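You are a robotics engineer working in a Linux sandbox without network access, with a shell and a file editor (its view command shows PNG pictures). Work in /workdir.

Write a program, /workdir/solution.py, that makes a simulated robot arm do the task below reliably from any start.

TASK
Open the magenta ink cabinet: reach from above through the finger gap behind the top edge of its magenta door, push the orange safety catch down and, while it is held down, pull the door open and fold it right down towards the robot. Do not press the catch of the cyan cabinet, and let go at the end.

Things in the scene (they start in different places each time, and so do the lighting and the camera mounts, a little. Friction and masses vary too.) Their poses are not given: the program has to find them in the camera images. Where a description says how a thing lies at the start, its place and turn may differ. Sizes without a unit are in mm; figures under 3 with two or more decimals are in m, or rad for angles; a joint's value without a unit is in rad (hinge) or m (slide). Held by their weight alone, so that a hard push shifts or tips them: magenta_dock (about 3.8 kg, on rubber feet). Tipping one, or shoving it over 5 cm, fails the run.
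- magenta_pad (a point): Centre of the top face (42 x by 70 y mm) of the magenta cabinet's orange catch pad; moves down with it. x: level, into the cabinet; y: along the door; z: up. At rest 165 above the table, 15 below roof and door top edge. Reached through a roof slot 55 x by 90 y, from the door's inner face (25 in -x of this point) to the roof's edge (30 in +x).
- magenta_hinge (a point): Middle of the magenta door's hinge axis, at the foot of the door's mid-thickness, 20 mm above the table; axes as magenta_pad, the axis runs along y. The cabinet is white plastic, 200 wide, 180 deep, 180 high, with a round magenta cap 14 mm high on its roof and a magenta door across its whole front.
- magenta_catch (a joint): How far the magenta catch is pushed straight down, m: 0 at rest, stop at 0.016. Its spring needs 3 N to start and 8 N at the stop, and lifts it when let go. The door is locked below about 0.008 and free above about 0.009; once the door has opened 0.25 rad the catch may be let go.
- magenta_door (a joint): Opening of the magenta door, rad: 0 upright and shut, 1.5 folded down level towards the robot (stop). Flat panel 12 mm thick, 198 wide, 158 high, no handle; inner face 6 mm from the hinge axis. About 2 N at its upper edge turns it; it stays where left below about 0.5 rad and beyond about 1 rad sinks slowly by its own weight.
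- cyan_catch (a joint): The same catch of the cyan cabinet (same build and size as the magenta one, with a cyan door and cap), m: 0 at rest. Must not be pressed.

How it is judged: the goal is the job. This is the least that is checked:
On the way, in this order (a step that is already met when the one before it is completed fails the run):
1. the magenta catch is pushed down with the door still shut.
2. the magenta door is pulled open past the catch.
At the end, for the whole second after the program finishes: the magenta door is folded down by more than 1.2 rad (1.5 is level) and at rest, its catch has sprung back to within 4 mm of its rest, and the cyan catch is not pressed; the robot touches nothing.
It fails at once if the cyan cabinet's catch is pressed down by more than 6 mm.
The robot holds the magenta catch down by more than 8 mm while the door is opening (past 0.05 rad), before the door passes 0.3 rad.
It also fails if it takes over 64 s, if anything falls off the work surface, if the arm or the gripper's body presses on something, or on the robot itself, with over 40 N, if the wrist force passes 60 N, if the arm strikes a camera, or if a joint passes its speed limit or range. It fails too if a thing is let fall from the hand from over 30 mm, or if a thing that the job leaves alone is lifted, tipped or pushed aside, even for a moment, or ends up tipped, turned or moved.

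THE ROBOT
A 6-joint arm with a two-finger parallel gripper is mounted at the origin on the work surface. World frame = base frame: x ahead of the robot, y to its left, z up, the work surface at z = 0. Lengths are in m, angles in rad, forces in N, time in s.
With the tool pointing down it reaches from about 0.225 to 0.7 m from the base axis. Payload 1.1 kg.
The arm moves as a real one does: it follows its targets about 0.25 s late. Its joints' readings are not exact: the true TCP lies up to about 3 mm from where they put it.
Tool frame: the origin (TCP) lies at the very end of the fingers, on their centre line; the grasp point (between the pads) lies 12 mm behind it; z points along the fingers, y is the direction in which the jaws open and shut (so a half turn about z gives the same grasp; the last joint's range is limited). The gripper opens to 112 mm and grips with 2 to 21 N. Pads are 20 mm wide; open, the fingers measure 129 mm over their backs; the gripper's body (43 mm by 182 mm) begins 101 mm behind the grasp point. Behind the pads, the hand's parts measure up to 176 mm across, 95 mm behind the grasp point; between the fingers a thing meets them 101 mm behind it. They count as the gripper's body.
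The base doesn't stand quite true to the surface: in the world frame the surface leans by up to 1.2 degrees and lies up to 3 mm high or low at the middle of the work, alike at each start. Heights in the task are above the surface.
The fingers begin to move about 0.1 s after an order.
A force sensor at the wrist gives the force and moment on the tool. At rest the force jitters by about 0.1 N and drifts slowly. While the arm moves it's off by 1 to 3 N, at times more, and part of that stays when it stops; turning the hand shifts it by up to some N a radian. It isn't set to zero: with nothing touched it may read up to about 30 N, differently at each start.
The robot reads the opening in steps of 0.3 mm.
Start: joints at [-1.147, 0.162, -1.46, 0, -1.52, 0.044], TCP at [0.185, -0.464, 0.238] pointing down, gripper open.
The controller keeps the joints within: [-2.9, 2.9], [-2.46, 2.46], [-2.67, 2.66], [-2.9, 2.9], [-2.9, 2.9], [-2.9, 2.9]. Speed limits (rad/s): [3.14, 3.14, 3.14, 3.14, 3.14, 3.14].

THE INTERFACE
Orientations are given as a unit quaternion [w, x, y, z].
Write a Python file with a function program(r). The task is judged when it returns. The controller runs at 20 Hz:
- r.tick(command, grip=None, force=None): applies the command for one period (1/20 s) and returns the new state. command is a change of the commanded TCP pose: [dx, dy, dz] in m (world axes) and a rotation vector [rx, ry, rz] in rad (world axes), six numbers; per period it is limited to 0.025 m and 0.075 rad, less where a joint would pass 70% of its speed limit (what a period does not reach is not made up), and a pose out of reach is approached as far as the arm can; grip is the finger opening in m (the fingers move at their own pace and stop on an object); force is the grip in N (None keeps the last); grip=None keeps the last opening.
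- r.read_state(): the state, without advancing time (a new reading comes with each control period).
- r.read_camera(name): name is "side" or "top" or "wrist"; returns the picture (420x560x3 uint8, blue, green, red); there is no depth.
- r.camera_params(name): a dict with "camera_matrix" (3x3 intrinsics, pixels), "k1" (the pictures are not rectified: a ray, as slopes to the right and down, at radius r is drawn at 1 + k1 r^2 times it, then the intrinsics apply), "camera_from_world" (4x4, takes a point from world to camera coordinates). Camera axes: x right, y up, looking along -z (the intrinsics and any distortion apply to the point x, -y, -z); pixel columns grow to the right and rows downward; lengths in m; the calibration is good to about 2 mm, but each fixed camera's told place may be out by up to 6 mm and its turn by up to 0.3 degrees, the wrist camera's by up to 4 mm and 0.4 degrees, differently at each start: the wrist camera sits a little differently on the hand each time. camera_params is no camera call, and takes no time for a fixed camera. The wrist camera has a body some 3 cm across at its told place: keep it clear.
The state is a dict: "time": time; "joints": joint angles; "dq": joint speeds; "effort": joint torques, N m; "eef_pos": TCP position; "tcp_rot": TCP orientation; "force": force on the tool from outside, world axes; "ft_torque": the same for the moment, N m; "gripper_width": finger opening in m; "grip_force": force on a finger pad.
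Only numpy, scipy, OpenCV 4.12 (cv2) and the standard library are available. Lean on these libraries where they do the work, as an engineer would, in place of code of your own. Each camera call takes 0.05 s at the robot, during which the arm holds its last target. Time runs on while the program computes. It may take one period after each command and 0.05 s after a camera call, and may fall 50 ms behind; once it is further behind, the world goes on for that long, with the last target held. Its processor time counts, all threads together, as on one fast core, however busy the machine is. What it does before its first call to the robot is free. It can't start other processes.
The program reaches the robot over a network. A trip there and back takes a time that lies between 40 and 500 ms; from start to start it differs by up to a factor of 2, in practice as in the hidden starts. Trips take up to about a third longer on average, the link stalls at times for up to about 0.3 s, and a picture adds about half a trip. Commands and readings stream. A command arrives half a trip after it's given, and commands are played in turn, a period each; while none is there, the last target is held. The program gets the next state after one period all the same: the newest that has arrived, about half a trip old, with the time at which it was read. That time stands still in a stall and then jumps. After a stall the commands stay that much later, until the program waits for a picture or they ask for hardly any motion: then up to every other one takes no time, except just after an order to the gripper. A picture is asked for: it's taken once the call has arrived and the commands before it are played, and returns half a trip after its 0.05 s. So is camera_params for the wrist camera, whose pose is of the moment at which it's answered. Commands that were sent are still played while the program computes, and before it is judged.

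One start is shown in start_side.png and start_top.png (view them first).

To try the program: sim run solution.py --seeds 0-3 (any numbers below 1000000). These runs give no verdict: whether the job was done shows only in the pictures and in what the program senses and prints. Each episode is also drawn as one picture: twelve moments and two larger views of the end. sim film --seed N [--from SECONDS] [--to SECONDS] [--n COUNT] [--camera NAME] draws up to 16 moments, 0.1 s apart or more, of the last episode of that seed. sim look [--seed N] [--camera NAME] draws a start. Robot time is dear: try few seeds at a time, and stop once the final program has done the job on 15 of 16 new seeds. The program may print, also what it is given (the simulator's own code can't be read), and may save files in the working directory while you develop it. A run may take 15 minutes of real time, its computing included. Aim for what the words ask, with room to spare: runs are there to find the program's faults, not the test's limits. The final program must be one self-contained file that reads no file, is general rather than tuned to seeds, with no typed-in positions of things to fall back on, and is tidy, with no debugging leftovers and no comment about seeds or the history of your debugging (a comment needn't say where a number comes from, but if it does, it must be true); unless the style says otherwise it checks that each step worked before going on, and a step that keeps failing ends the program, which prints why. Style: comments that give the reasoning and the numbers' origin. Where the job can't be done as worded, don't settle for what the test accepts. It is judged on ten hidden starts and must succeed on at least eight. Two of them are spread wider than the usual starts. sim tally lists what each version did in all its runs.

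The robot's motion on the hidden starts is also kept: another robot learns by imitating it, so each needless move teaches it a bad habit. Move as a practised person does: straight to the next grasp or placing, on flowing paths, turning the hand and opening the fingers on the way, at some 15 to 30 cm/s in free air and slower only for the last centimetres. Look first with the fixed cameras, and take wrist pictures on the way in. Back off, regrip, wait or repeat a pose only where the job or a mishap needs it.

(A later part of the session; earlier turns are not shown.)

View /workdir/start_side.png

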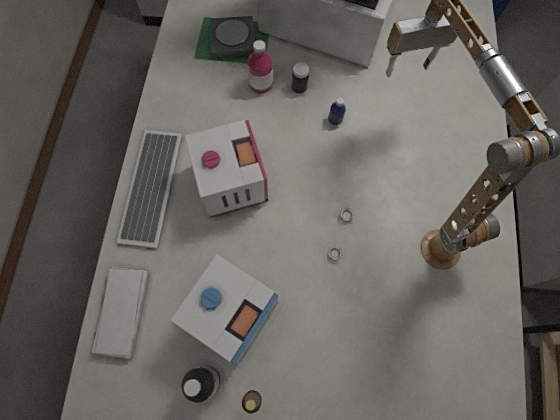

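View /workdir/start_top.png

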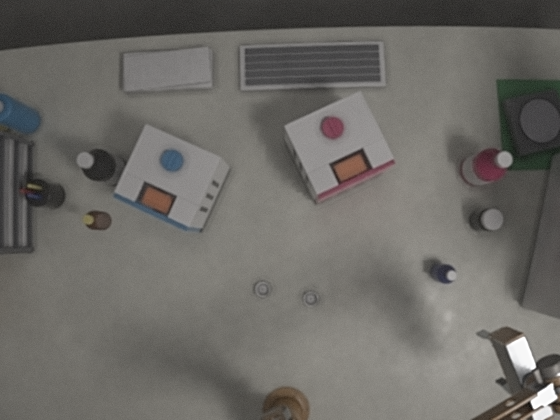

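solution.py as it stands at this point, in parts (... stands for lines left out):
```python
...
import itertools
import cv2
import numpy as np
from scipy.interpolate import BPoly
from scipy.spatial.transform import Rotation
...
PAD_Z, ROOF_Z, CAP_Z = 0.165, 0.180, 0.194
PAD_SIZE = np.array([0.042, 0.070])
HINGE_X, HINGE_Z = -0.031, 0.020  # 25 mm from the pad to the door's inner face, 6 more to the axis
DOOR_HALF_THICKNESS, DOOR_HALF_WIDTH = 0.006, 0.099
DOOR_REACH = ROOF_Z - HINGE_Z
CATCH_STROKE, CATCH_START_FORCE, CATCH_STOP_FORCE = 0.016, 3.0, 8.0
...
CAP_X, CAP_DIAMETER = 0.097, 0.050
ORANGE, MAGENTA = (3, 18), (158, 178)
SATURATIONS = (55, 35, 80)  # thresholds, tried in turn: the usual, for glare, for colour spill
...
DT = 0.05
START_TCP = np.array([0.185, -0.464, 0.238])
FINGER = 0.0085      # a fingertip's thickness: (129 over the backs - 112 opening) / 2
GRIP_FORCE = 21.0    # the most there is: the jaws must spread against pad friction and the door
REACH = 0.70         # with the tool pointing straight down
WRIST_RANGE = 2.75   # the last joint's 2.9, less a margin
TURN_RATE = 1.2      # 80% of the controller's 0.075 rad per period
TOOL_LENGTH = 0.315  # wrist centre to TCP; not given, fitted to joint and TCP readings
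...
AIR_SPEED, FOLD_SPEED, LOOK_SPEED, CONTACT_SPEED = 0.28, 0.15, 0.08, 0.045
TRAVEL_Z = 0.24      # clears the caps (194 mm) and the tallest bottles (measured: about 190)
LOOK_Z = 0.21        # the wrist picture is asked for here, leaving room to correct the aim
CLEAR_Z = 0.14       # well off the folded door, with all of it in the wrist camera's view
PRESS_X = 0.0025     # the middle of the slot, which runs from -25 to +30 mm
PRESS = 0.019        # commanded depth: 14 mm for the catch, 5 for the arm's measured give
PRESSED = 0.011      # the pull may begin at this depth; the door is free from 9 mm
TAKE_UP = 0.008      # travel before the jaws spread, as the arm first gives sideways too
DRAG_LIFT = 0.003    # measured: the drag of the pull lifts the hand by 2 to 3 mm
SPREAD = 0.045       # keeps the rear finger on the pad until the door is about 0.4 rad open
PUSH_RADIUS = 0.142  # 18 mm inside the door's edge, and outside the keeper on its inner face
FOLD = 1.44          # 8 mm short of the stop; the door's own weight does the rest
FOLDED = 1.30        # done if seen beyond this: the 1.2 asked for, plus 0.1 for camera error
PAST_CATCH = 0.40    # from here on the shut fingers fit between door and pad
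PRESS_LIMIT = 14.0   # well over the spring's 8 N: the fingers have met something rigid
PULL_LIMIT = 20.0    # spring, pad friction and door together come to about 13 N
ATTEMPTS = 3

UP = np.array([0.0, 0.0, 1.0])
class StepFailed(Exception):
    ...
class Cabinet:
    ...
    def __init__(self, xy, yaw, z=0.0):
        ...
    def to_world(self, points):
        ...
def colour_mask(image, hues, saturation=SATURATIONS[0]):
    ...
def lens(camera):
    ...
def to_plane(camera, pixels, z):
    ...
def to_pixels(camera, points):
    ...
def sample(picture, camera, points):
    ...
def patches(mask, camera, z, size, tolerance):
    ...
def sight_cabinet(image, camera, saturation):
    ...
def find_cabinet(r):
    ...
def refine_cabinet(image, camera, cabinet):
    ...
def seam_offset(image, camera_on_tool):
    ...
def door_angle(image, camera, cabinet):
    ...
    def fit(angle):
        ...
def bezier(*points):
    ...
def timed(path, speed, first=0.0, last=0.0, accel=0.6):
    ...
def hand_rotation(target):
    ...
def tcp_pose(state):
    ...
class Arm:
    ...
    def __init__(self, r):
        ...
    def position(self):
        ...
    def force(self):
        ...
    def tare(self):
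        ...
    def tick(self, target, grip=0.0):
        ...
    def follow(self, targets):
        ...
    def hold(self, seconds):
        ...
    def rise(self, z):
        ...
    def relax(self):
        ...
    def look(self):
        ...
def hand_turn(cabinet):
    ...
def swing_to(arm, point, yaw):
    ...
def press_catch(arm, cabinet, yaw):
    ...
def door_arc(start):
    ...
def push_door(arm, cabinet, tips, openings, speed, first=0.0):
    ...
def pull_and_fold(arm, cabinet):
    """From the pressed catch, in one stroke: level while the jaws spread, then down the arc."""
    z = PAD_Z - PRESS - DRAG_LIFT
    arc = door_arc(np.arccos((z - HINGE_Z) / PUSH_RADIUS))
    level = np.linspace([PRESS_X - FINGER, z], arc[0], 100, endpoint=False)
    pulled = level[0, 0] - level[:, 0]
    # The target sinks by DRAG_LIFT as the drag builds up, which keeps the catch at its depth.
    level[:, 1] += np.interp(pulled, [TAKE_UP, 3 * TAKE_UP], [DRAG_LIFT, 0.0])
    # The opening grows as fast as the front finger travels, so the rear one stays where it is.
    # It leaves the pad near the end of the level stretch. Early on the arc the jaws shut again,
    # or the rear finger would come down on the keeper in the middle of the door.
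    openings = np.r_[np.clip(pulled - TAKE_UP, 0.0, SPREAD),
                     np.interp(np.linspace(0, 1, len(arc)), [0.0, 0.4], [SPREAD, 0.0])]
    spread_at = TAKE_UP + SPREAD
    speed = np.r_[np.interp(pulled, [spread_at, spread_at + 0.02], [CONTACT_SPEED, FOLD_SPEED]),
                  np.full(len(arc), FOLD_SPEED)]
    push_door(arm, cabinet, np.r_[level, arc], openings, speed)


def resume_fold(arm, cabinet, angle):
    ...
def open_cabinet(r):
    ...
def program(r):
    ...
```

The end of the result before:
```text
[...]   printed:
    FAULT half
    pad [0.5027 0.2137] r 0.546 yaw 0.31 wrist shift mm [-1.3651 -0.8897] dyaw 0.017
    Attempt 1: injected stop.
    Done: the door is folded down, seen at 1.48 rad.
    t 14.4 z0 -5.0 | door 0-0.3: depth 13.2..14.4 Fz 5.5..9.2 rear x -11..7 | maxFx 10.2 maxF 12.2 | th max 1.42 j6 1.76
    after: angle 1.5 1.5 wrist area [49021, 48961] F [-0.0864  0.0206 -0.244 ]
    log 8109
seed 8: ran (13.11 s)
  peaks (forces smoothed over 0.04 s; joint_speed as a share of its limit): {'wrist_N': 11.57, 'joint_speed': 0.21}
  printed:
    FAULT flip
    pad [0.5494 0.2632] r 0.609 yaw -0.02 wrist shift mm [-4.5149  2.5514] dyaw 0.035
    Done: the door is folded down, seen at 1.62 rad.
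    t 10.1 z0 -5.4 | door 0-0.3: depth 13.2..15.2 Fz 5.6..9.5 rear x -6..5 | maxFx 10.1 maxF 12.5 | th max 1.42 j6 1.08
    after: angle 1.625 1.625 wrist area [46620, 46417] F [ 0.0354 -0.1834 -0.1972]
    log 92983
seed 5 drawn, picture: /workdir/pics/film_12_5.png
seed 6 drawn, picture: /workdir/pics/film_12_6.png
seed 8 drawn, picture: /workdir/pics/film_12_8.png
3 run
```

```bash
cd /workdir; python3 - <<'E'
s=open('solution.py').read()
def rep(a,b):
    global s
    assert s.count(a)==1,a
    s=s.replace(a,b)
rep('    z = PAD_Z - PRESS - DRAG_LIFT\n','    z = PAD_Z - PRESS\n')
rep('''    level[:, 1] += np.interp(pulled, [TAKE_UP, 3 * TAKE_UP], [DRAG_LIFT, 0.0])
''','''    # After 65 mm the door is 0.3 rad open, and it eases off so that the pad is left gently.
    level[:, 1] -= DRAG_LIFT * np.interp(pulled, [TAKE_UP, 0.025, 0.065, 0.080], [0, 1, 1, 0])
''')
rep('the 1.2 asked for, plus 0.1 for camera error','the 1.2 asked for, plus camera error of about 0.1')
open('solution.py','w').write(s)
w=open('wrap_tail.py').read()
w+='''    cam=q.par['top'][0]; caps=[[p for p,_ in patches(colour_mask(im,MAGENTA),cam,CAP_Z,CAP_DIAMETER,.018) if np.linalg.norm(p-c.to_world([CAP_X,0,0])[:2])<.04] for im in (q.pics[0][1],q.read_camera('top'))]
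    if all(caps): print('cabinet shift mm',(caps[1][0]-caps[0][0])*1e3)
'''
open('wrap_tail.py','w').write(w)
E
cat solution.py wrap_tail.py > dev.py; sim run dev.py --seeds 4,3; cat solution.py; awk 'length>105' solution.py
```

```text
seed 4: ran (13.23 s)
  peaks (forces smoothed over 0.04 s; joint_speed as a share of its limit): {'wrist_N': 12.3, 'joint_speed': 0.37}
  printed:
    pad [0.6329 0.1403] r 0.648 yaw -0.53 wrist shift mm [-1.1348 -2.9852] dyaw 0.013
    Done: the door is folded down, seen at 1.60 rad.
    t 9.9 z0 -4.5 | door 0-0.3: depth 13.4..14.1 Fz 5.7..9.1 rear x -8..8 | maxFx 9.4 maxF 11.7 | th max 1.42 j6 2.56
    after: angle 1.6 1.6 wrist area [48131, 48032] F [-0.3934 -0.0592 -0.0987]
    cabinet shift mm [-1.1728 -0.0264]
    log 19867
seed 3: ran (11.35 s)
  peaks (forces smoothed over 0.04 s; joint_speed as a share of its limit): {'wrist_N': 10.87, 'joint_speed': 0.23}
  printed:
    pad [ 0.6527 -0.236 ] r 0.694 yaw 0.27 wrist shift mm [-7.5296  7.5029] dyaw -0.024
    Done: the door is folded down, seen at 1.48 rad.
    t 8.3 z0 3.7 | door 0-0.3: depth 12.3..12.9 Fz 4.8..7.3 rear x -11..8 | maxFx 9.6 maxF 11.6 | th max 1.41 j6 0.98
    after: angle 1.5250000000000001 1.475 wrist area [52855, 52600] F [-0.0232  0.2022 -0.2402]
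    cabinet shift mm [ 0.4565 -0.2148]
    log 77702
seed 3 drawn, picture: /workdir/pics/film_14_3.png
seed 4 drawn, picture: /workdir/pics/film_14_4.png
2 run
"""Open the magenta ink cabinet: press its catch, pull its door open, fold it down, let go.

The catch has to stay down until the door is 0.25 rad open, but a single fingertip that pulls
the door slides off the pad at about 0.12 rad. So the jaws are lined up with the cabinet's depth.
They enter the slot shut and press the pad. Then they spread: the rear finger stays on the pad
while the front one pulls the door. Past the catch they shut again and fold the door down.

Units are m, rad, N and s. The cabinet's frame has its origin on the table under the centre of
the pad, with x into the cabinet, y along the door and z up.
"""
import itertools

import cv2
import numpy as np
from scipy.interpolate import BPoly
from scipy.spatial.transform import Rotation

# The cabinet, from the task description.
PAD_Z, ROOF_Z, CAP_Z = 0.165, 0.180, 0.194
PAD_SIZE = np.array([0.042, 0.070])
HINGE_X, HINGE_Z = -0.031, 0.020  # 25 mm from the pad to the door's inner face, 6 more to the axis
DOOR_HALF_THICKNESS, DOOR_HALF_WIDTH = 0.006, 0.099
DOOR_REACH = ROOF_Z - HINGE_Z
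CATCH_STROKE, CATCH_START_FORCE, CATCH_STOP_FORCE = 0.016, 3.0, 8.0

# The cabinet, measured in camera pictures. In OpenCV's HSV the pad has a hue of about 9 and the
# magenta parts of about 171. Their saturation is usually 100 to 130, but glare can halve it.
CAP_X, CAP_DIAMETER = 0.097, 0.050
ORANGE, MAGENTA = (3, 18), (158, 178)
SATURATIONS = (55, 35, 80)  # thresholds, tried in turn: the usual, for glare, for colour spill

# The robot, from the task description.
DT = 0.05
START_TCP = np.array([0.185, -0.464, 0.238])
FINGER = 0.0085      # a fingertip's thickness: (129 over the backs - 112 opening) / 2
GRIP_FORCE = 21.0    # the most there is: the jaws must spread against pad friction and the door
REACH = 0.70         # with the tool pointing straight down
WRIST_RANGE = 2.75   # the last joint's 2.9, less a margin
TURN_RATE = 1.2      # 80% of the controller's 0.075 rad per period
TOOL_LENGTH = 0.315  # wrist centre to TCP; not given, fitted to joint and TCP readings

# The motion.
AIR_SPEED, FOLD_SPEED, LOOK_SPEED, CONTACT_SPEED = 0.28, 0.15, 0.08, 0.045
TRAVEL_Z = 0.24      # clears the caps (194 mm) and the tallest bottles (measured: about 190)
LOOK_Z = 0.21        # the wrist picture is asked for here, leaving room to correct the aim
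CLEAR_Z = 0.14       # well off the folded door, with all of it in the wrist camera's view
PRESS_X = 0.0025     # the middle of the slot, which runs from -25 to +30 mm
PRESS = 0.019        # commanded depth: 14 mm for the catch, 5 for the arm's measured give
PRESSED = 0.011      # the pull may begin at this depth; the door is free from 9 mm
TAKE_UP = 0.008      # travel before the jaws spread, as the arm first gives sideways too
DRAG_LIFT = 0.003    # measured: the drag of the pull lifts the hand by 2 to 3 mm
SPREAD = 0.045       # keeps the rear finger on the pad until the door is about 0.4 rad open
PUSH_RADIUS = 0.142  # 18 mm inside the door's edge, and outside the keeper on its inner face
FOLD = 1.44          # 8 mm short of the stop; the door's own weight does the rest
FOLDED = 1.30        # done if seen beyond this: the 1.2 asked for, plus camera error of about 0.1
PAST_CATCH = 0.40    # from here on the shut fingers fit between door and pad
PRESS_LIMIT = 14.0   # well over the spring's 8 N: the fingers have met something rigid
PULL_LIMIT = 20.0    # spring, pad friction and door together come to about 13 N
ATTEMPTS = 3

UP = np.array([0.0, 0.0, 1.0])


class StepFailed(Exception):
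    """A step did not have the effect it should have had."""


class Cabinet:
    """The cabinet's frame in the world."""

    def __init__(self, xy, yaw, z=0.0):
        self.origin = np.array([*xy, z])
        self.yaw = yaw

    def to_world(self, points):
        return self.origin + Rotation.from_euler("z", self.yaw).apply(points)


# ---------------------------------------------------------------------------------- seeing

def colour_mask(image, hues, saturation=SATURATIONS[0]):
    """Pixels of the given hues, leaving out the dark ones, whose colour is mostly noise."""
    hsv = cv2.cvtColor(cv2.GaussianBlur(image, (3, 3), 0), cv2.COLOR_BGR2HSV)
    return cv2.inRange(hsv, (hues[0], saturation, 45), (hues[1], 255, 255))


def lens(camera):
    return camera["camera_matrix"], np.array([camera["k1"], 0.0, 0.0, 0.0])


def to_plane(camera, pixels, z):
    """Where the pixels' rays meet the level plane at height z."""
    slopes = cv2.undistortPoints(np.reshape(pixels, (-1, 1, 2)).astype(float), *lens(camera))[:, 0]
    pose = np.linalg.inv(camera["camera_from_world"])
    rays = np.c_[slopes[:, 0], -slopes[:, 1], -np.ones(len(slopes))] @ pose[:3, :3].T
    return pose[:3, 3] + rays * (z - pose[2, 3]) / rays[:, 2:]


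def to_pixels(camera, points):
    view = camera["camera_from_world"]
    local = (points @ view[:3, :3].T + view[:3, 3]) * [1, -1, -1]
    pixels, _ = cv2.projectPoints(local, np.zeros(3), np.zeros(3), *lens(camera))
    return pixels[:, 0].astype(np.float32)


def sample(picture, camera, points):
    """The picture's values where the points appear in it."""
    return cv2.remap(picture, to_pixels(camera, points)[None], None, cv2.INTER_LINEAR)[0]


def patches(mask, camera, z, size, tolerance):
    """(World xy, heading of a side) of each patch that, at height z, has the (short, long) size.

    The enclosing rectangle is used, as it stays the same when the fingers hide a corner.
    """
    found = []
    for outline in cv2.findContours(mask, cv2.RETR_EXTERNAL, cv2.CHAIN_APPROX_SIMPLE)[0]:
        if cv2.contourArea(outline) < 60:  # specks, far smaller than any pad or cap
            continue
        centre, sides, turn = cv2.minAreaRect(to_plane(camera, outline, z)[:, :2].astype(np.float32))
        if np.all(abs(np.sort(sides) - size) < tolerance):
            found.append((np.array(centre), np.radians(turn)))
    return found


def sight_cabinet(image, camera, saturation):
    """The magenta cabinet in one fixed camera's picture, or None.

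    It is the orange pad with a magenta cap behind it and a magenta door edge in front. That
    rules out the cyan cabinet, even when a magenta bottle stands beside it.
    """
    magenta = colour_mask(image, MAGENTA, saturation)
    pads = patches(colour_mask(image, ORANGE, saturation), camera, PAD_Z, PAD_SIZE, 0.018)
    caps = patches(magenta, camera, CAP_Z, CAP_DIAMETER, 0.018)
    near_magenta = cv2.dilate(magenta, np.ones((5, 5), np.uint8))
    door_edge = np.linspace([HINGE_X, -0.08, ROOF_Z], [HINGE_X, 0.08, ROOF_Z], 17)
    for (pad, _), (cap, _) in itertools.product(pads, caps):
        dx, dy = cap - pad
        cabinet = Cabinet(pad, np.arctan2(dy, dx))
        door_share = sample(near_magenta, camera, cabinet.to_world(door_edge)).mean() / 255
        if abs(np.hypot(dx, dy) - CAP_X) < 0.02 and door_share > 0.5:
            return cabinet
    return None


def find_cabinet(r):
    """Locate the cabinet to about 1 cm. The top camera goes first: it sees best into the slot."""
    for name in ("top", "side") * ATTEMPTS:
        image, camera = r.read_camera(name), r.camera_params(name)
        for saturation in SATURATIONS:
            cabinet = sight_cabinet(image, camera, saturation)
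            if cabinet is not None:
                return cabinet
    raise StepFailed("the fixed cameras do not show the magenta cabinet")


def refine_cabinet(image, camera, cabinet):
    """Move and turn the cabinet's frame onto the pad as the wrist camera sees it from close by."""
    for saturation in SATURATIONS:
        orange = colour_mask(image, ORANGE, saturation)
        for pad, heading in patches(orange, camera, PAD_Z, PAD_SIZE, 0.2 * PAD_SIZE):
            # A rectangle's heading is known only up to quarter turns: take the nearest.
            turn = (heading - cabinet.yaw + np.pi / 4) % (np.pi / 2) - np.pi / 4
            if np.linalg.norm(pad - cabinet.origin[:2]) < 0.04 and abs(turn) < 0.2:
                return Cabinet(pad, cabinet.yaw + turn)
    # The slot leaves about 10 mm each way, and the press notices a miss by its force.
    print("The wrist camera does not make out the pad; keeping the earlier estimate.")
    return cabinet


def seam_offset(image, camera_on_tool):
    """The tool y at which the dark seam between the shut fingers' rubber pads seems to lie.

    It truly lies at 0, so this is the wrist camera's mounting error across the slot's narrow side.
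    The search covers the stated 4 mm and 0.4 degrees, with a strip 4 mm wide and 20 long on the
    pads' camera side.
    """
    grey = cv2.cvtColor(image, cv2.COLOR_BGR2GRAY)
    strip = np.array(list(itertools.product([0.005], np.linspace(-0.002, 0.002, 9),
                                            np.linspace(-0.020, 0.0, 20))))
    return min(np.linspace(-0.006, 0.006, 25),
               key=lambda y: sample(grey, camera_on_tool, strip + [0.0, y, 0.0]).mean())


def door_angle(image, camera, cabinet):
    """The opening at which the door's outline best covers the magenta in the picture."""
    magenta = colour_mask(image, MAGENTA)
    corners = list(itertools.product((-DOOR_HALF_THICKNESS, DOOR_HALF_THICKNESS),
                                     (-DOOR_HALF_WIDTH, DOOR_HALF_WIDTH), (0.0, DOOR_REACH)))

    def fit(angle):
        door = Rotation.from_euler("y", -angle).apply(corners) + [HINGE_X, 0.0, HINGE_Z]
        outline = cv2.convexHull(np.round(to_pixels(camera, cabinet.to_world(door))).astype(np.int32))
        inside = cv2.fillConvexPoly(np.zeros_like(magenta), outline, 255)
        return cv2.countNonZero(inside & magenta) - cv2.countNonZero(inside & ~magenta)

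    return max(np.arange(0.0, 1.65, 0.025), key=fit)


# ---------------------------------------------------------------------------------- moving

def bezier(*points):
    return BPoly(np.array(points)[:, None], [0, 1])(np.linspace(0, 1, 200))


def timed(path, speed, first=0.0, last=0.0, accel=0.6):
    """Resample a dense path, with rows (x, y, z, yaw, ...), to one row per control period.

    The speed ramps from `first` up to `speed` (one value, or one per row) and down to `last`.
    """
    steps = np.linalg.norm(np.diff(path[:, :3], axis=0), axis=1) + 1e-9
    s = np.r_[0.0, np.cumsum(steps)]
    ramps = np.sqrt(np.minimum(first**2 + 2 * accel * s, last**2 + 2 * accel * (s[-1] - s)))
    v = np.minimum(speed, ramps)
    durations = np.maximum(2 * steps / (v[1:] + v[:-1]), abs(np.diff(path[:, 3])) / TURN_RATE)
    t = np.r_[0.0, np.cumsum(durations)]
    ticks = np.linspace(0.0, t[-1], int(np.ceil(t[-1] / DT)) + 1)[1:]
    return np.column_stack([np.interp(ticks, t, column) for column in path.T])


def hand_rotation(target):
    """Tool down with its x axis at the target's yaw; beyond REACH it leans out to get there."""
    x, y, _, yaw = target
    radius = np.hypot(x, y)
    lean = max(0.0, radius - REACH) / TOOL_LENGTH * np.array([y, -x, 0.0]) / radius
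    return Rotation.from_rotvec(lean) * Rotation.from_euler("ZX", [yaw, np.pi])


def tcp_pose(state):
    pose = np.eye(4)
    pose[:3, :3] = Rotation.from_quat(np.roll(state["tcp_rot"], -1)).as_matrix()
    pose[:3, 3] = state["eef_pos"]
    return pose


class Arm:
    """Turns absolute targets (x, y, z, yaw) into the controller's increments."""

    def __init__(self, r):
        self.r = r
        # The wrist camera's mount is read once, at rest. On the move, camera_params would tell
        # the pose of a later moment than the picture's.
        self.camera = r.camera_params("wrist")
        self.state = r.read_state()
        pose = tcp_pose(self.state)
        self.camera_from_tool = self.camera["camera_from_world"] @ pose
        # Increments count from the stated start, from which the first reading is a few mm off.
        start = START_TCP if np.linalg.norm(pose[:3, 3] - START_TCP) < 0.01 else pose[:3, 3]
        self.target = np.r_[start, np.arctan2(pose[1, 0], pose[0, 0])]
        self.forces = [self.state["force"]]
        self.force_zero = self.state["force"]

    @property
    def position(self):
        return self.state["eef_pos"]

    @property
    def force(self):
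        return self.state["force"] - self.force_zero

    def tare(self):
        """Zero the force on the last half second, which must have been spent in free air."""
        self.force_zero = np.median(self.forces[-10:], axis=0)

    def tick(self, target, grip=0.0):
        turn = hand_rotation(target) * hand_rotation(self.target).inv()
        command = np.r_[target[:3] - self.target[:3], turn.as_rotvec()]
        self.state = self.r.tick(command, grip=grip, force=GRIP_FORCE)
        self.target = np.array(target)
        self.forces.append(self.state["force"])

    def follow(self, targets):
        for target in targets:
            self.tick(target)

    def hold(self, seconds):
        self.follow([self.target] * round(seconds / DT))

    def rise(self, z):
        self.follow(timed(bezier(self.target, np.r_[self.target[:2], z, self.target[3]]), AIR_SPEED))

    def relax(self):
        """Stop pushing: bring the target back to where the hand is, within the step limit."""
        here = np.r_[self.position, self.target[3]]
        steps = int(np.linalg.norm(here - self.target) / 0.015) + 1
        self.follow(np.linspace(self.target, here, steps + 1)[1:])

    def look(self):
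        """A wrist picture and the camera's parameters at that moment, without waiting for rest."""
        for _ in range(2):
            before = self.state
            image = self.r.read_camera("wrist")
            self.state = self.r.read_state()
            took = max(self.state["time"] - before["time"], DT)
            moved = self.position - before["eef_pos"]
            # Only if the link stalled while the hand moved is the picture's place in doubt.
            if took < 0.35 or np.linalg.norm(moved) < 0.005:
                break
        # A picture travels more slowly than a reading: it is older by about a third of the call.
        pose = tcp_pose(self.state)
        pose[:3, 3] -= moved / 3
        offset = seam_offset(image, dict(self.camera, camera_from_world=self.camera_from_tool))
        pose[:3, 3] -= offset * pose[:3, 1]
        return image, dict(self.camera, camera_from_world=self.camera_from_tool @ np.linalg.inv(pose))


# ---------------------------------------------------------------------------------- the job

def hand_turn(cabinet):
    """The hand's yaw relative to the cabinet's: a quarter turn, to put the jaws along its x.

    Clockwise is the shorter turn from the start, and is taken if the last joint's range allows.
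    """
    ends = cabinet.to_world([[0.0, 0.0, 0.0], [HINGE_X - PUSH_RADIUS, 0.0, 0.0]])
    # With the tool down, the last joint stands at about the TCP's bearing less the tool's yaw.
    last_joint = np.arctan2(ends[:, 1], ends[:, 0]) - (cabinet.yaw - np.pi / 2)
    return -np.pi / 2 if last_joint.max() < WRIST_RANGE else np.pi / 2


def swing_to(arm, point, yaw):
    """One curve over the clutter that ends heading down, turning and shutting the hand on the way."""
    start = arm.target[:3]
    over = np.r_[point[:2], TRAVEL_Z + 0.04]  # a control point: the curve stays below it
    path = bezier(start, (start + over) / 2, over, over, point)
    to_go = np.linalg.norm(path - point, axis=1)
    share = np.interp(to_go, [0.1 * to_go[0], to_go[0]], [1.0, 0.0])
    yaws = arm.target[3] + share**2 * (3 - 2 * share) * (yaw - arm.target[3])
    speed = np.interp(to_go, [0.0, 0.15], [LOOK_SPEED, AIR_SPEED])
    arm.follow(timed(np.c_[path, yaws], speed, last=LOOK_SPEED))


def press_catch(arm, cabinet, yaw):
    """Go on down through the slot and press the pad. Returns the cabinet at its felt height."""
    entry = np.r_[cabinet.to_world([PRESS_X, 0.0, ROOF_Z]), yaw]
    # The sideways correction is made early, so that the fingers reach the roof going straight down.
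    path = bezier(arm.target, arm.target - np.r_[0.005 * UP, 0], entry + np.r_[0.020 * UP, 0],
                  entry + np.r_[0.012 * UP, 0], entry)
    speed = np.linspace(LOOK_SPEED, CONTACT_SPEED, len(path))
    arm.follow(timed(path, speed, first=LOOK_SPEED, last=CONTACT_SPEED))
    arm.tare()

    # The table's lean leaves the pad's height unknown by more than the 9 to 16 mm window, so it
    # is felt. By the spring's law, the pad's rest lies at most `travel` above the fingertips. That
    # bound sinks with them in free air and stands still once they ride on the pad. The target
    # keeps within PRESS of it, so neither lag nor a stalled link drives them hard into the stop.
    rest = np.inf
    for _ in range(round(4.0 / DT)):
        z, load = arm.position[2], arm.force[2]
        if load > PRESS_LIMIT:
            raise StepFailed("the fingers met something rigid instead of the catch")
        travel = np.interp(load, [CATCH_START_FORCE, CATCH_STOP_FORCE], [0.0, CATCH_STROKE])
        rest = min(rest, z + travel)
        if rest < PAD_Z - 0.02:  # lower than table and arm errors together can explain
            raise StepFailed("the fingers felt no catch")
        if rest - z > PRESSED:
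            return Cabinet(cabinet.origin[:2], cabinet.yaw, rest - PAD_Z)
        drop = min(CONTACT_SPEED * DT, arm.target[2] - (rest - PRESS))
        arm.tick(arm.target - np.r_[max(drop, 0.0) * UP, 0])
    raise StepFailed("the catch did not go down far enough")


def door_arc(start):
    """Points (x, z) at PUSH_RADIUS, from the angle `start` to the folded door's inner face."""
    angles = np.linspace(start, FOLD - DOOR_HALF_THICKNESS / PUSH_RADIUS, 100)
    return np.c_[HINGE_X - PUSH_RADIUS * np.sin(angles), HINGE_Z + PUSH_RADIUS * np.cos(angles)]


def push_door(arm, cabinet, tips, openings, speed, first=0.0):
    """Lead the back of the front fingertip through the points (x, z), watching the force."""
    tcp = cabinet.to_world(np.c_[tips[:, 0] + FINGER + openings / 2, np.zeros(len(tips)), tips[:, 1]])
    path = timed(np.c_[tcp, np.full(len(tcp), arm.target[3]), openings], speed, first, accel=0.4)
    # The arm follows 0.25 s late and the fingers 0.1 s, so their orders wait three periods.
    grips = np.r_[np.zeros(3), path[:, 4]]
    for target, grip in zip(path[:, :4], grips):
        arm.tick(target, grip)
        if np.linalg.norm(arm.force) > PULL_LIMIT:
            raise StepFailed("the door does not give")
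    arm.hold(0.1)  # or the lagging arm would turn back short of the arc's end


def pull_and_fold(arm, cabinet):
    """From the pressed catch, in one stroke: level while the jaws spread, then down the arc."""
    z = PAD_Z - PRESS
    arc = door_arc(np.arccos((z - HINGE_Z) / PUSH_RADIUS))
    level = np.linspace([PRESS_X - FINGER, z], arc[0], 100, endpoint=False)
    pulled = level[0, 0] - level[:, 0]
    # The target sinks by DRAG_LIFT as the drag builds up, which keeps the catch at its depth.
    # After 65 mm the door is 0.3 rad open, and it eases off so that the pad is left gently.
    level[:, 1] -= DRAG_LIFT * np.interp(pulled, [TAKE_UP, 0.025, 0.065, 0.080], [0, 1, 1, 0])
    # The opening grows as fast as the front finger travels, so the rear one stays where it is.
    # It leaves the pad near the end of the level stretch. Early on the arc the jaws shut again,
    # or the rear finger would come down on the keeper in the middle of the door.
    openings = np.r_[np.clip(pulled - TAKE_UP, 0.0, SPREAD),
                     np.interp(np.linspace(0, 1, len(arc)), [0.0, 0.4], [SPREAD, 0.0])]
    spread_at = TAKE_UP + SPREAD
    speed = np.r_[np.interp(pulled, [spread_at, spread_at + 0.02], [CONTACT_SPEED, FOLD_SPEED]),
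                  np.full(len(arc), FOLD_SPEED)]
    push_door(arm, cabinet, np.r_[level, arc], openings, speed)


def resume_fold(arm, cabinet, angle):
    """Hook the shut fingers behind a door that was left part open, and fold it down."""
    arc = door_arc(angle - 0.2)  # some 20 mm behind its inner face
    swing_to(arm, cabinet.to_world([arc[0, 0] + FINGER, 0.0, LOOK_Z]), arm.target[3])
    arm.tare()
    tips = np.r_[np.linspace([arc[0, 0], LOOK_Z], arc[0], 50, endpoint=False), arc]
    push_door(arm, cabinet, tips, np.zeros(len(tips)), LOOK_SPEED, first=LOOK_SPEED)


def open_cabinet(r):
    """Do the job, going on after a mishap from wherever the door then stands. Returns its angle."""
    cabinet = find_cabinet(r)
    arm = Arm(r)
    turn = hand_turn(cabinet)
    angle = 0.0
    for attempt in range(1, ATTEMPTS + 1):
        try:
            if angle < PAST_CATCH:
                swing_to(arm, cabinet.to_world([PRESS_X, 0.0, LOOK_Z]), cabinet.yaw + turn)
                cabinet = refine_cabinet(*arm.look(), cabinet)
                cabinet = press_catch(arm, cabinet, cabinet.yaw + turn)
                pull_and_fold(arm, cabinet)
            else:
                resume_fold(arm, cabinet, angle)
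            arm.rise(CLEAR_Z)
            arm.hold(0.25)  # the arm's lag
            angle = door_angle(*arm.look(), cabinet)
            if angle < FOLDED:
                raise StepFailed(f"the door stands at only {angle:.2f} rad")
        except StepFailed as failure:
            print(f"Attempt {attempt}: {failure}.")
            # Straight up is free from anywhere in the slot or in front of the cabinet.
            arm.relax()
            arm.rise(TRAVEL_Z)
            arm.hold(0.25)
            angle = door_angle(*arm.look(), cabinet)
        if angle >= FOLDED:
            return angle
    raise StepFailed(f"the door is still not down after {ATTEMPTS} attempts")


def program(r):
    try:
        print(f"Done: the door is folded down, seen at {open_cabinet(r):.2f} rad.")
    except StepFailed as failure:
        print(f"Stopped: {failure}.")
```

```bash
cd /workdir; sed -i 's/took = max(self.state\["time"\] - before\["time"\], DT)/took = self.state["time"] - before["time"]/; s/np.linspace(-0.006, 0.006, 25)/np.linspace(-0.007, 0.007, 29)/' solution.py; grep -n 'took =\|0.007' solution.py; sim run solution.py --seeds 1000-1005 | tee out1.txt; cp $(grep -oP 'picture: \K.*' out1.txt | head -1) m2.png
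```

View /workdir/m2.png

```text
181:    return min(np.linspace(-0.007, 0.007, 29),
294:            took = self.state["time"] - before["time"]
seed 1000: ran (9.92 s)
  peaks (forces smoothed over 0.04 s; joint_speed as a share of its limit): {'wrist_N': 11.23, 'joint_speed': 0.25}
  printed:
    Done: the door is folded down, seen at 1.50 rad.
seed 1001: ran (11.02 s)
  peaks (forces smoothed over 0.04 s; joint_speed as a share of its limit): {'wrist_N': 12.09, 'joint_speed': 0.22}
  printed:
    Done: the door is folded down, seen at 1.55 rad.
seed 1002: ran (9.89 s)
  peaks (forces smoothed over 0.04 s; joint_speed as a share of its limit): {'wrist_N': 10.57, 'joint_speed': 0.38}
  printed:
    Done: the door is folded down, seen at 1.53 rad.
seed 1003: ran (10.23 s)
  peaks (forces smoothed over 0.04 s; joint_speed as a share of its limit): {'wrist_N': 10.73, 'joint_speed': 0.26}
  printed:
    Done: the door is folded down, seen at 1.60 rad.
seed 1004: ran (10.81 s)
  peaks (forces smoothed over 0.04 s; joint_speed as a share of its limit): {'wrist_N': 13.2, 'joint_speed': 0.25}
  printed:
    Done: the door is folded down, seen at 1.48 rad.
seed 1005: ran (10.83 s)
  peaks (forces smoothed over 0.04 s; joint_speed as a share of its limit): {'wrist_N': 12.35, 'joint_speed': 0.36}
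  printed:
    Done: the door is folded down, seen at 1.58 rad.
seed 1000 drawn, picture: /workdir/pics/film_20_1000.png
seed 1001 drawn, picture: /workdir/pics/film_20_1001.png
seed 1002 drawn, picture: /workdir/pics/film_20_1002.png
seed 1003 drawn, picture: /workdir/pics/film_20_1003.png
seed 1004 drawn, picture: /workdir/pics/film_20_1004.png
seed 1005 drawn, picture: /workdir/pics/film_20_1005.png
6 run
```

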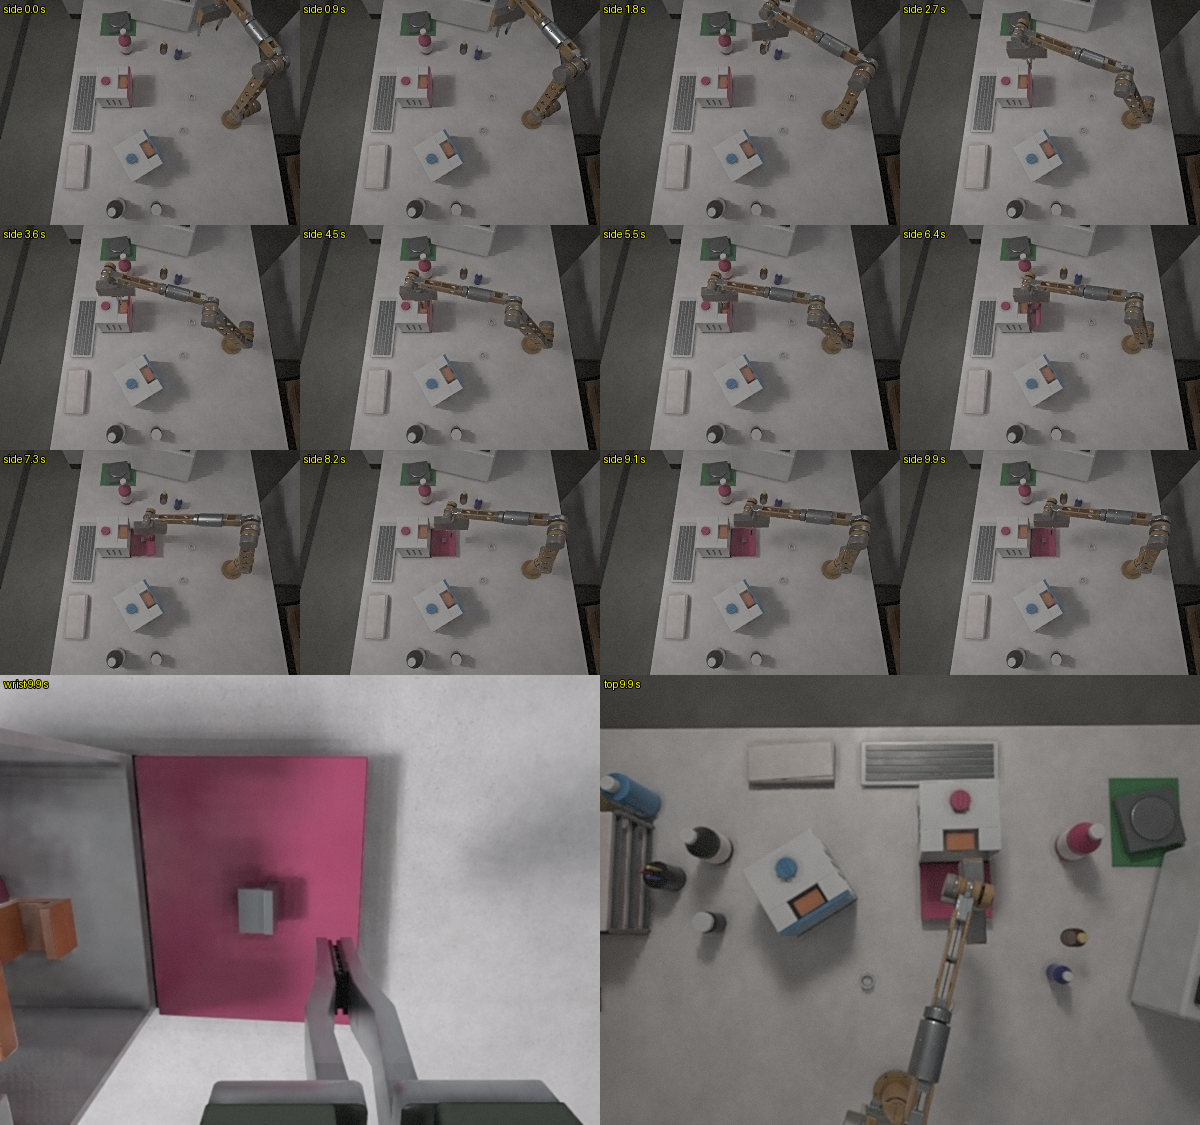

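```bash
cd /workdir; sim run solution.py --seeds 1006-1010 > out2.txt; grep -v drawn out2.txt; if ! grep -q 'Attempt\|Stopped' out2.txt; then sim run solution.py --seeds 1011-1015 > out3.txt; grep -v drawn out3.txt; fi
python3 - <<'E'
import re,cv2,numpy as np,glob
f=[m for o in sorted(glob.glob('out[123].txt')) for m in re.findall(r'picture: (\S+)',open(o).read())]
t=[]
for p in f:
    im=cv2.imread(p); t.append(np.hstack([im[:225,:300],im[450:675,900:],cv2.resize(im[675:,:600],(300,225),interpolation=cv2.INTER_AREA)]))
t+=[t[0]*0]*(len(t)%2)
cv2.imwrite('m.png',np.vstack([np.hstack(t[i:i+2]) for i in range(0,len(t),2)]))
E
sim tally
```

View /workdir/m.png

```text
seed 1006: ran (9.77 s)
  peaks (forces smoothed over 0.04 s; joint_speed as a share of its limit): {'wrist_N': 10.03, 'joint_speed': 0.33}
  printed:
    Done: the door is folded down, seen at 1.62 rad.
seed 1007: ran (9.66 s)
  peaks (forces smoothed over 0.04 s; joint_speed as a share of its limit): {'wrist_N': 12.02, 'joint_speed': 0.23}
  printed:
    Done: the door is folded down, seen at 1.58 rad.
seed 1008: ran (10.06 s)
  peaks (forces smoothed over 0.04 s; joint_speed as a share of its limit): {'wrist_N': 14.44, 'joint_speed': 0.3}
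  printed:
    Done: the door is folded down, seen at 1.45 rad.
seed 1009: ran (10.57 s)
  peaks (forces smoothed over 0.04 s; joint_speed as a share of its limit): {'wrist_N': 12.63, 'joint_speed': 0.32}
  printed:
    Done: the door is folded down, seen at 1.55 rad.
seed 1010: ran (9.72 s)
  peaks (forces smoothed over 0.04 s; joint_speed as a share of its limit): {'wrist_N': 14.89, 'joint_speed': 0.31}
  printed:
    Done: the door is folded down, seen at 1.53 rad.
5 run
seed 1011: ran (9.64 s)
  peaks (forces smoothed over 0.04 s; joint_speed as a share of its limit): {'wrist_N': 10.53, 'joint_speed': 0.45}
  printed:
    Done: the door is folded down, seen at 1.62 rad.
seed 1012: ran (10.53 s)
  peaks (forces smoothed over 0.04 s; joint_speed as a share of its limit): {'wrist_N': 11.55, 'joint_speed': 0.27}
  printed:
    Done: the door is folded down, seen at 1.50 rad.
seed 1013: ran (11.13 s)
  peaks (forces smoothed over 0.04 s; joint_speed as a share of its limit): {'wrist_N': 11.02, 'joint_speed': 0.22}
  printed:
    Done: the door is folded down, seen at 1.53 rad.
seed 1014: ran (9.49 s)
  peaks (forces smoothed over 0.04 s; joint_speed as a share of its limit): {'wrist_N': 11.56, 'joint_speed': 0.25}
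  printed:
    Done: the door is folded down, seen at 1.53 rad.
seed 1015: ran (9.66 s)
  peaks (forces smoothed over 0.04 s; joint_speed as a share of its limit): {'wrist_N': 12.79, 'joint_speed': 0.27}
  printed:
    Done: the door is folded down, seen at 1.55 rad.
5 run
version 1, probe.py: 1 runs, on seeds 0; peak wrist force 0 N, highest fall 0 mm, largest shift of a thing to be left alone 0 mm
version 2, probe2.py: 1 runs, on seeds 0; peak wrist force 1 N, highest fall 0 mm, largest shift of a thing to be left alone 0 mm
version 3, dev.py: 1 runs, on seeds 0; peak wrist force 11 N, highest fall 0 mm, largest shift of a thing to be left alone 0 mm
version 4, dev.py: 3 runs, on seeds 3,11,39; peak wrist force 11 N, highest fall 0 mm, largest shift of a thing to be left alone 0 mm
version 5, dev.py: 3 runs, on seeds 4,39,41; peak wrist force 14 N, highest fall 0 mm, largest shift of a thing to be left alone 0 mm
version 6, devf.py: 3 runs, on seeds 5-6,8; peak wrist force 22 N, highest fall 0 mm, largest shift of a thing to be left alone 0 mm
version 7, dev.py: 2 runs, on seeds 3-4; peak wrist force 12 N, highest fall 0 mm, largest shift of a thing to be left alone 0 mm
version 8, solution.py as it stands: 16 runs, on seeds 1000-1015; peak wrist force 15 N, highest fall 0 mm, largest shift of a thing to be left alone 0 mm
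```

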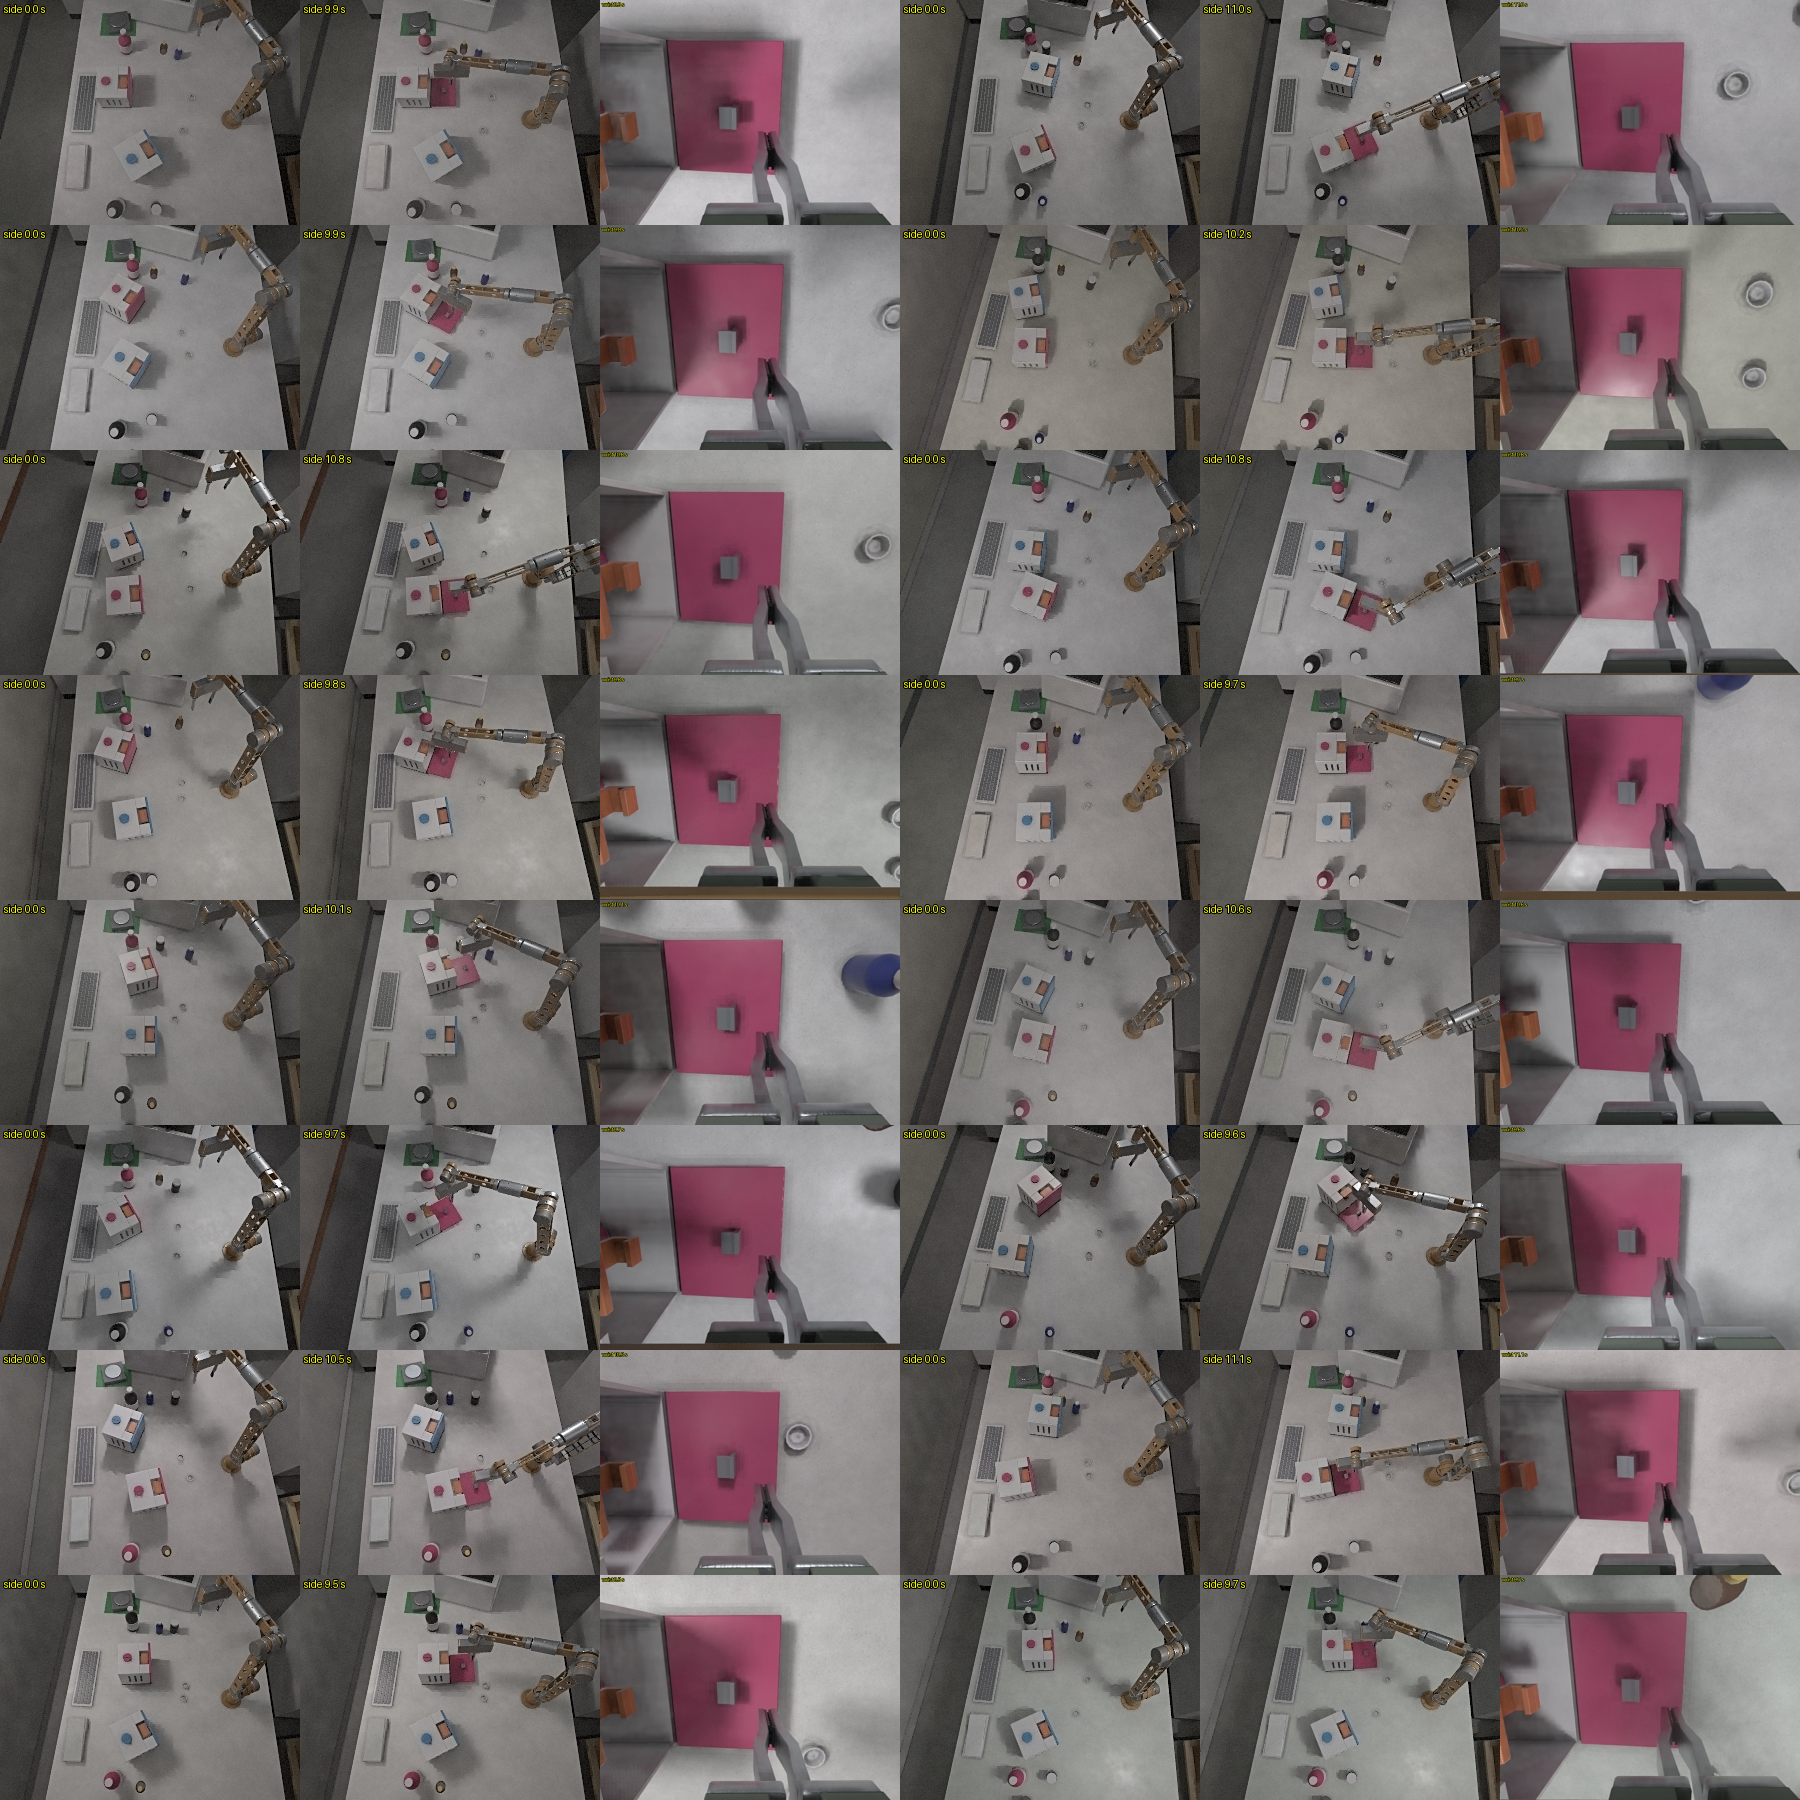

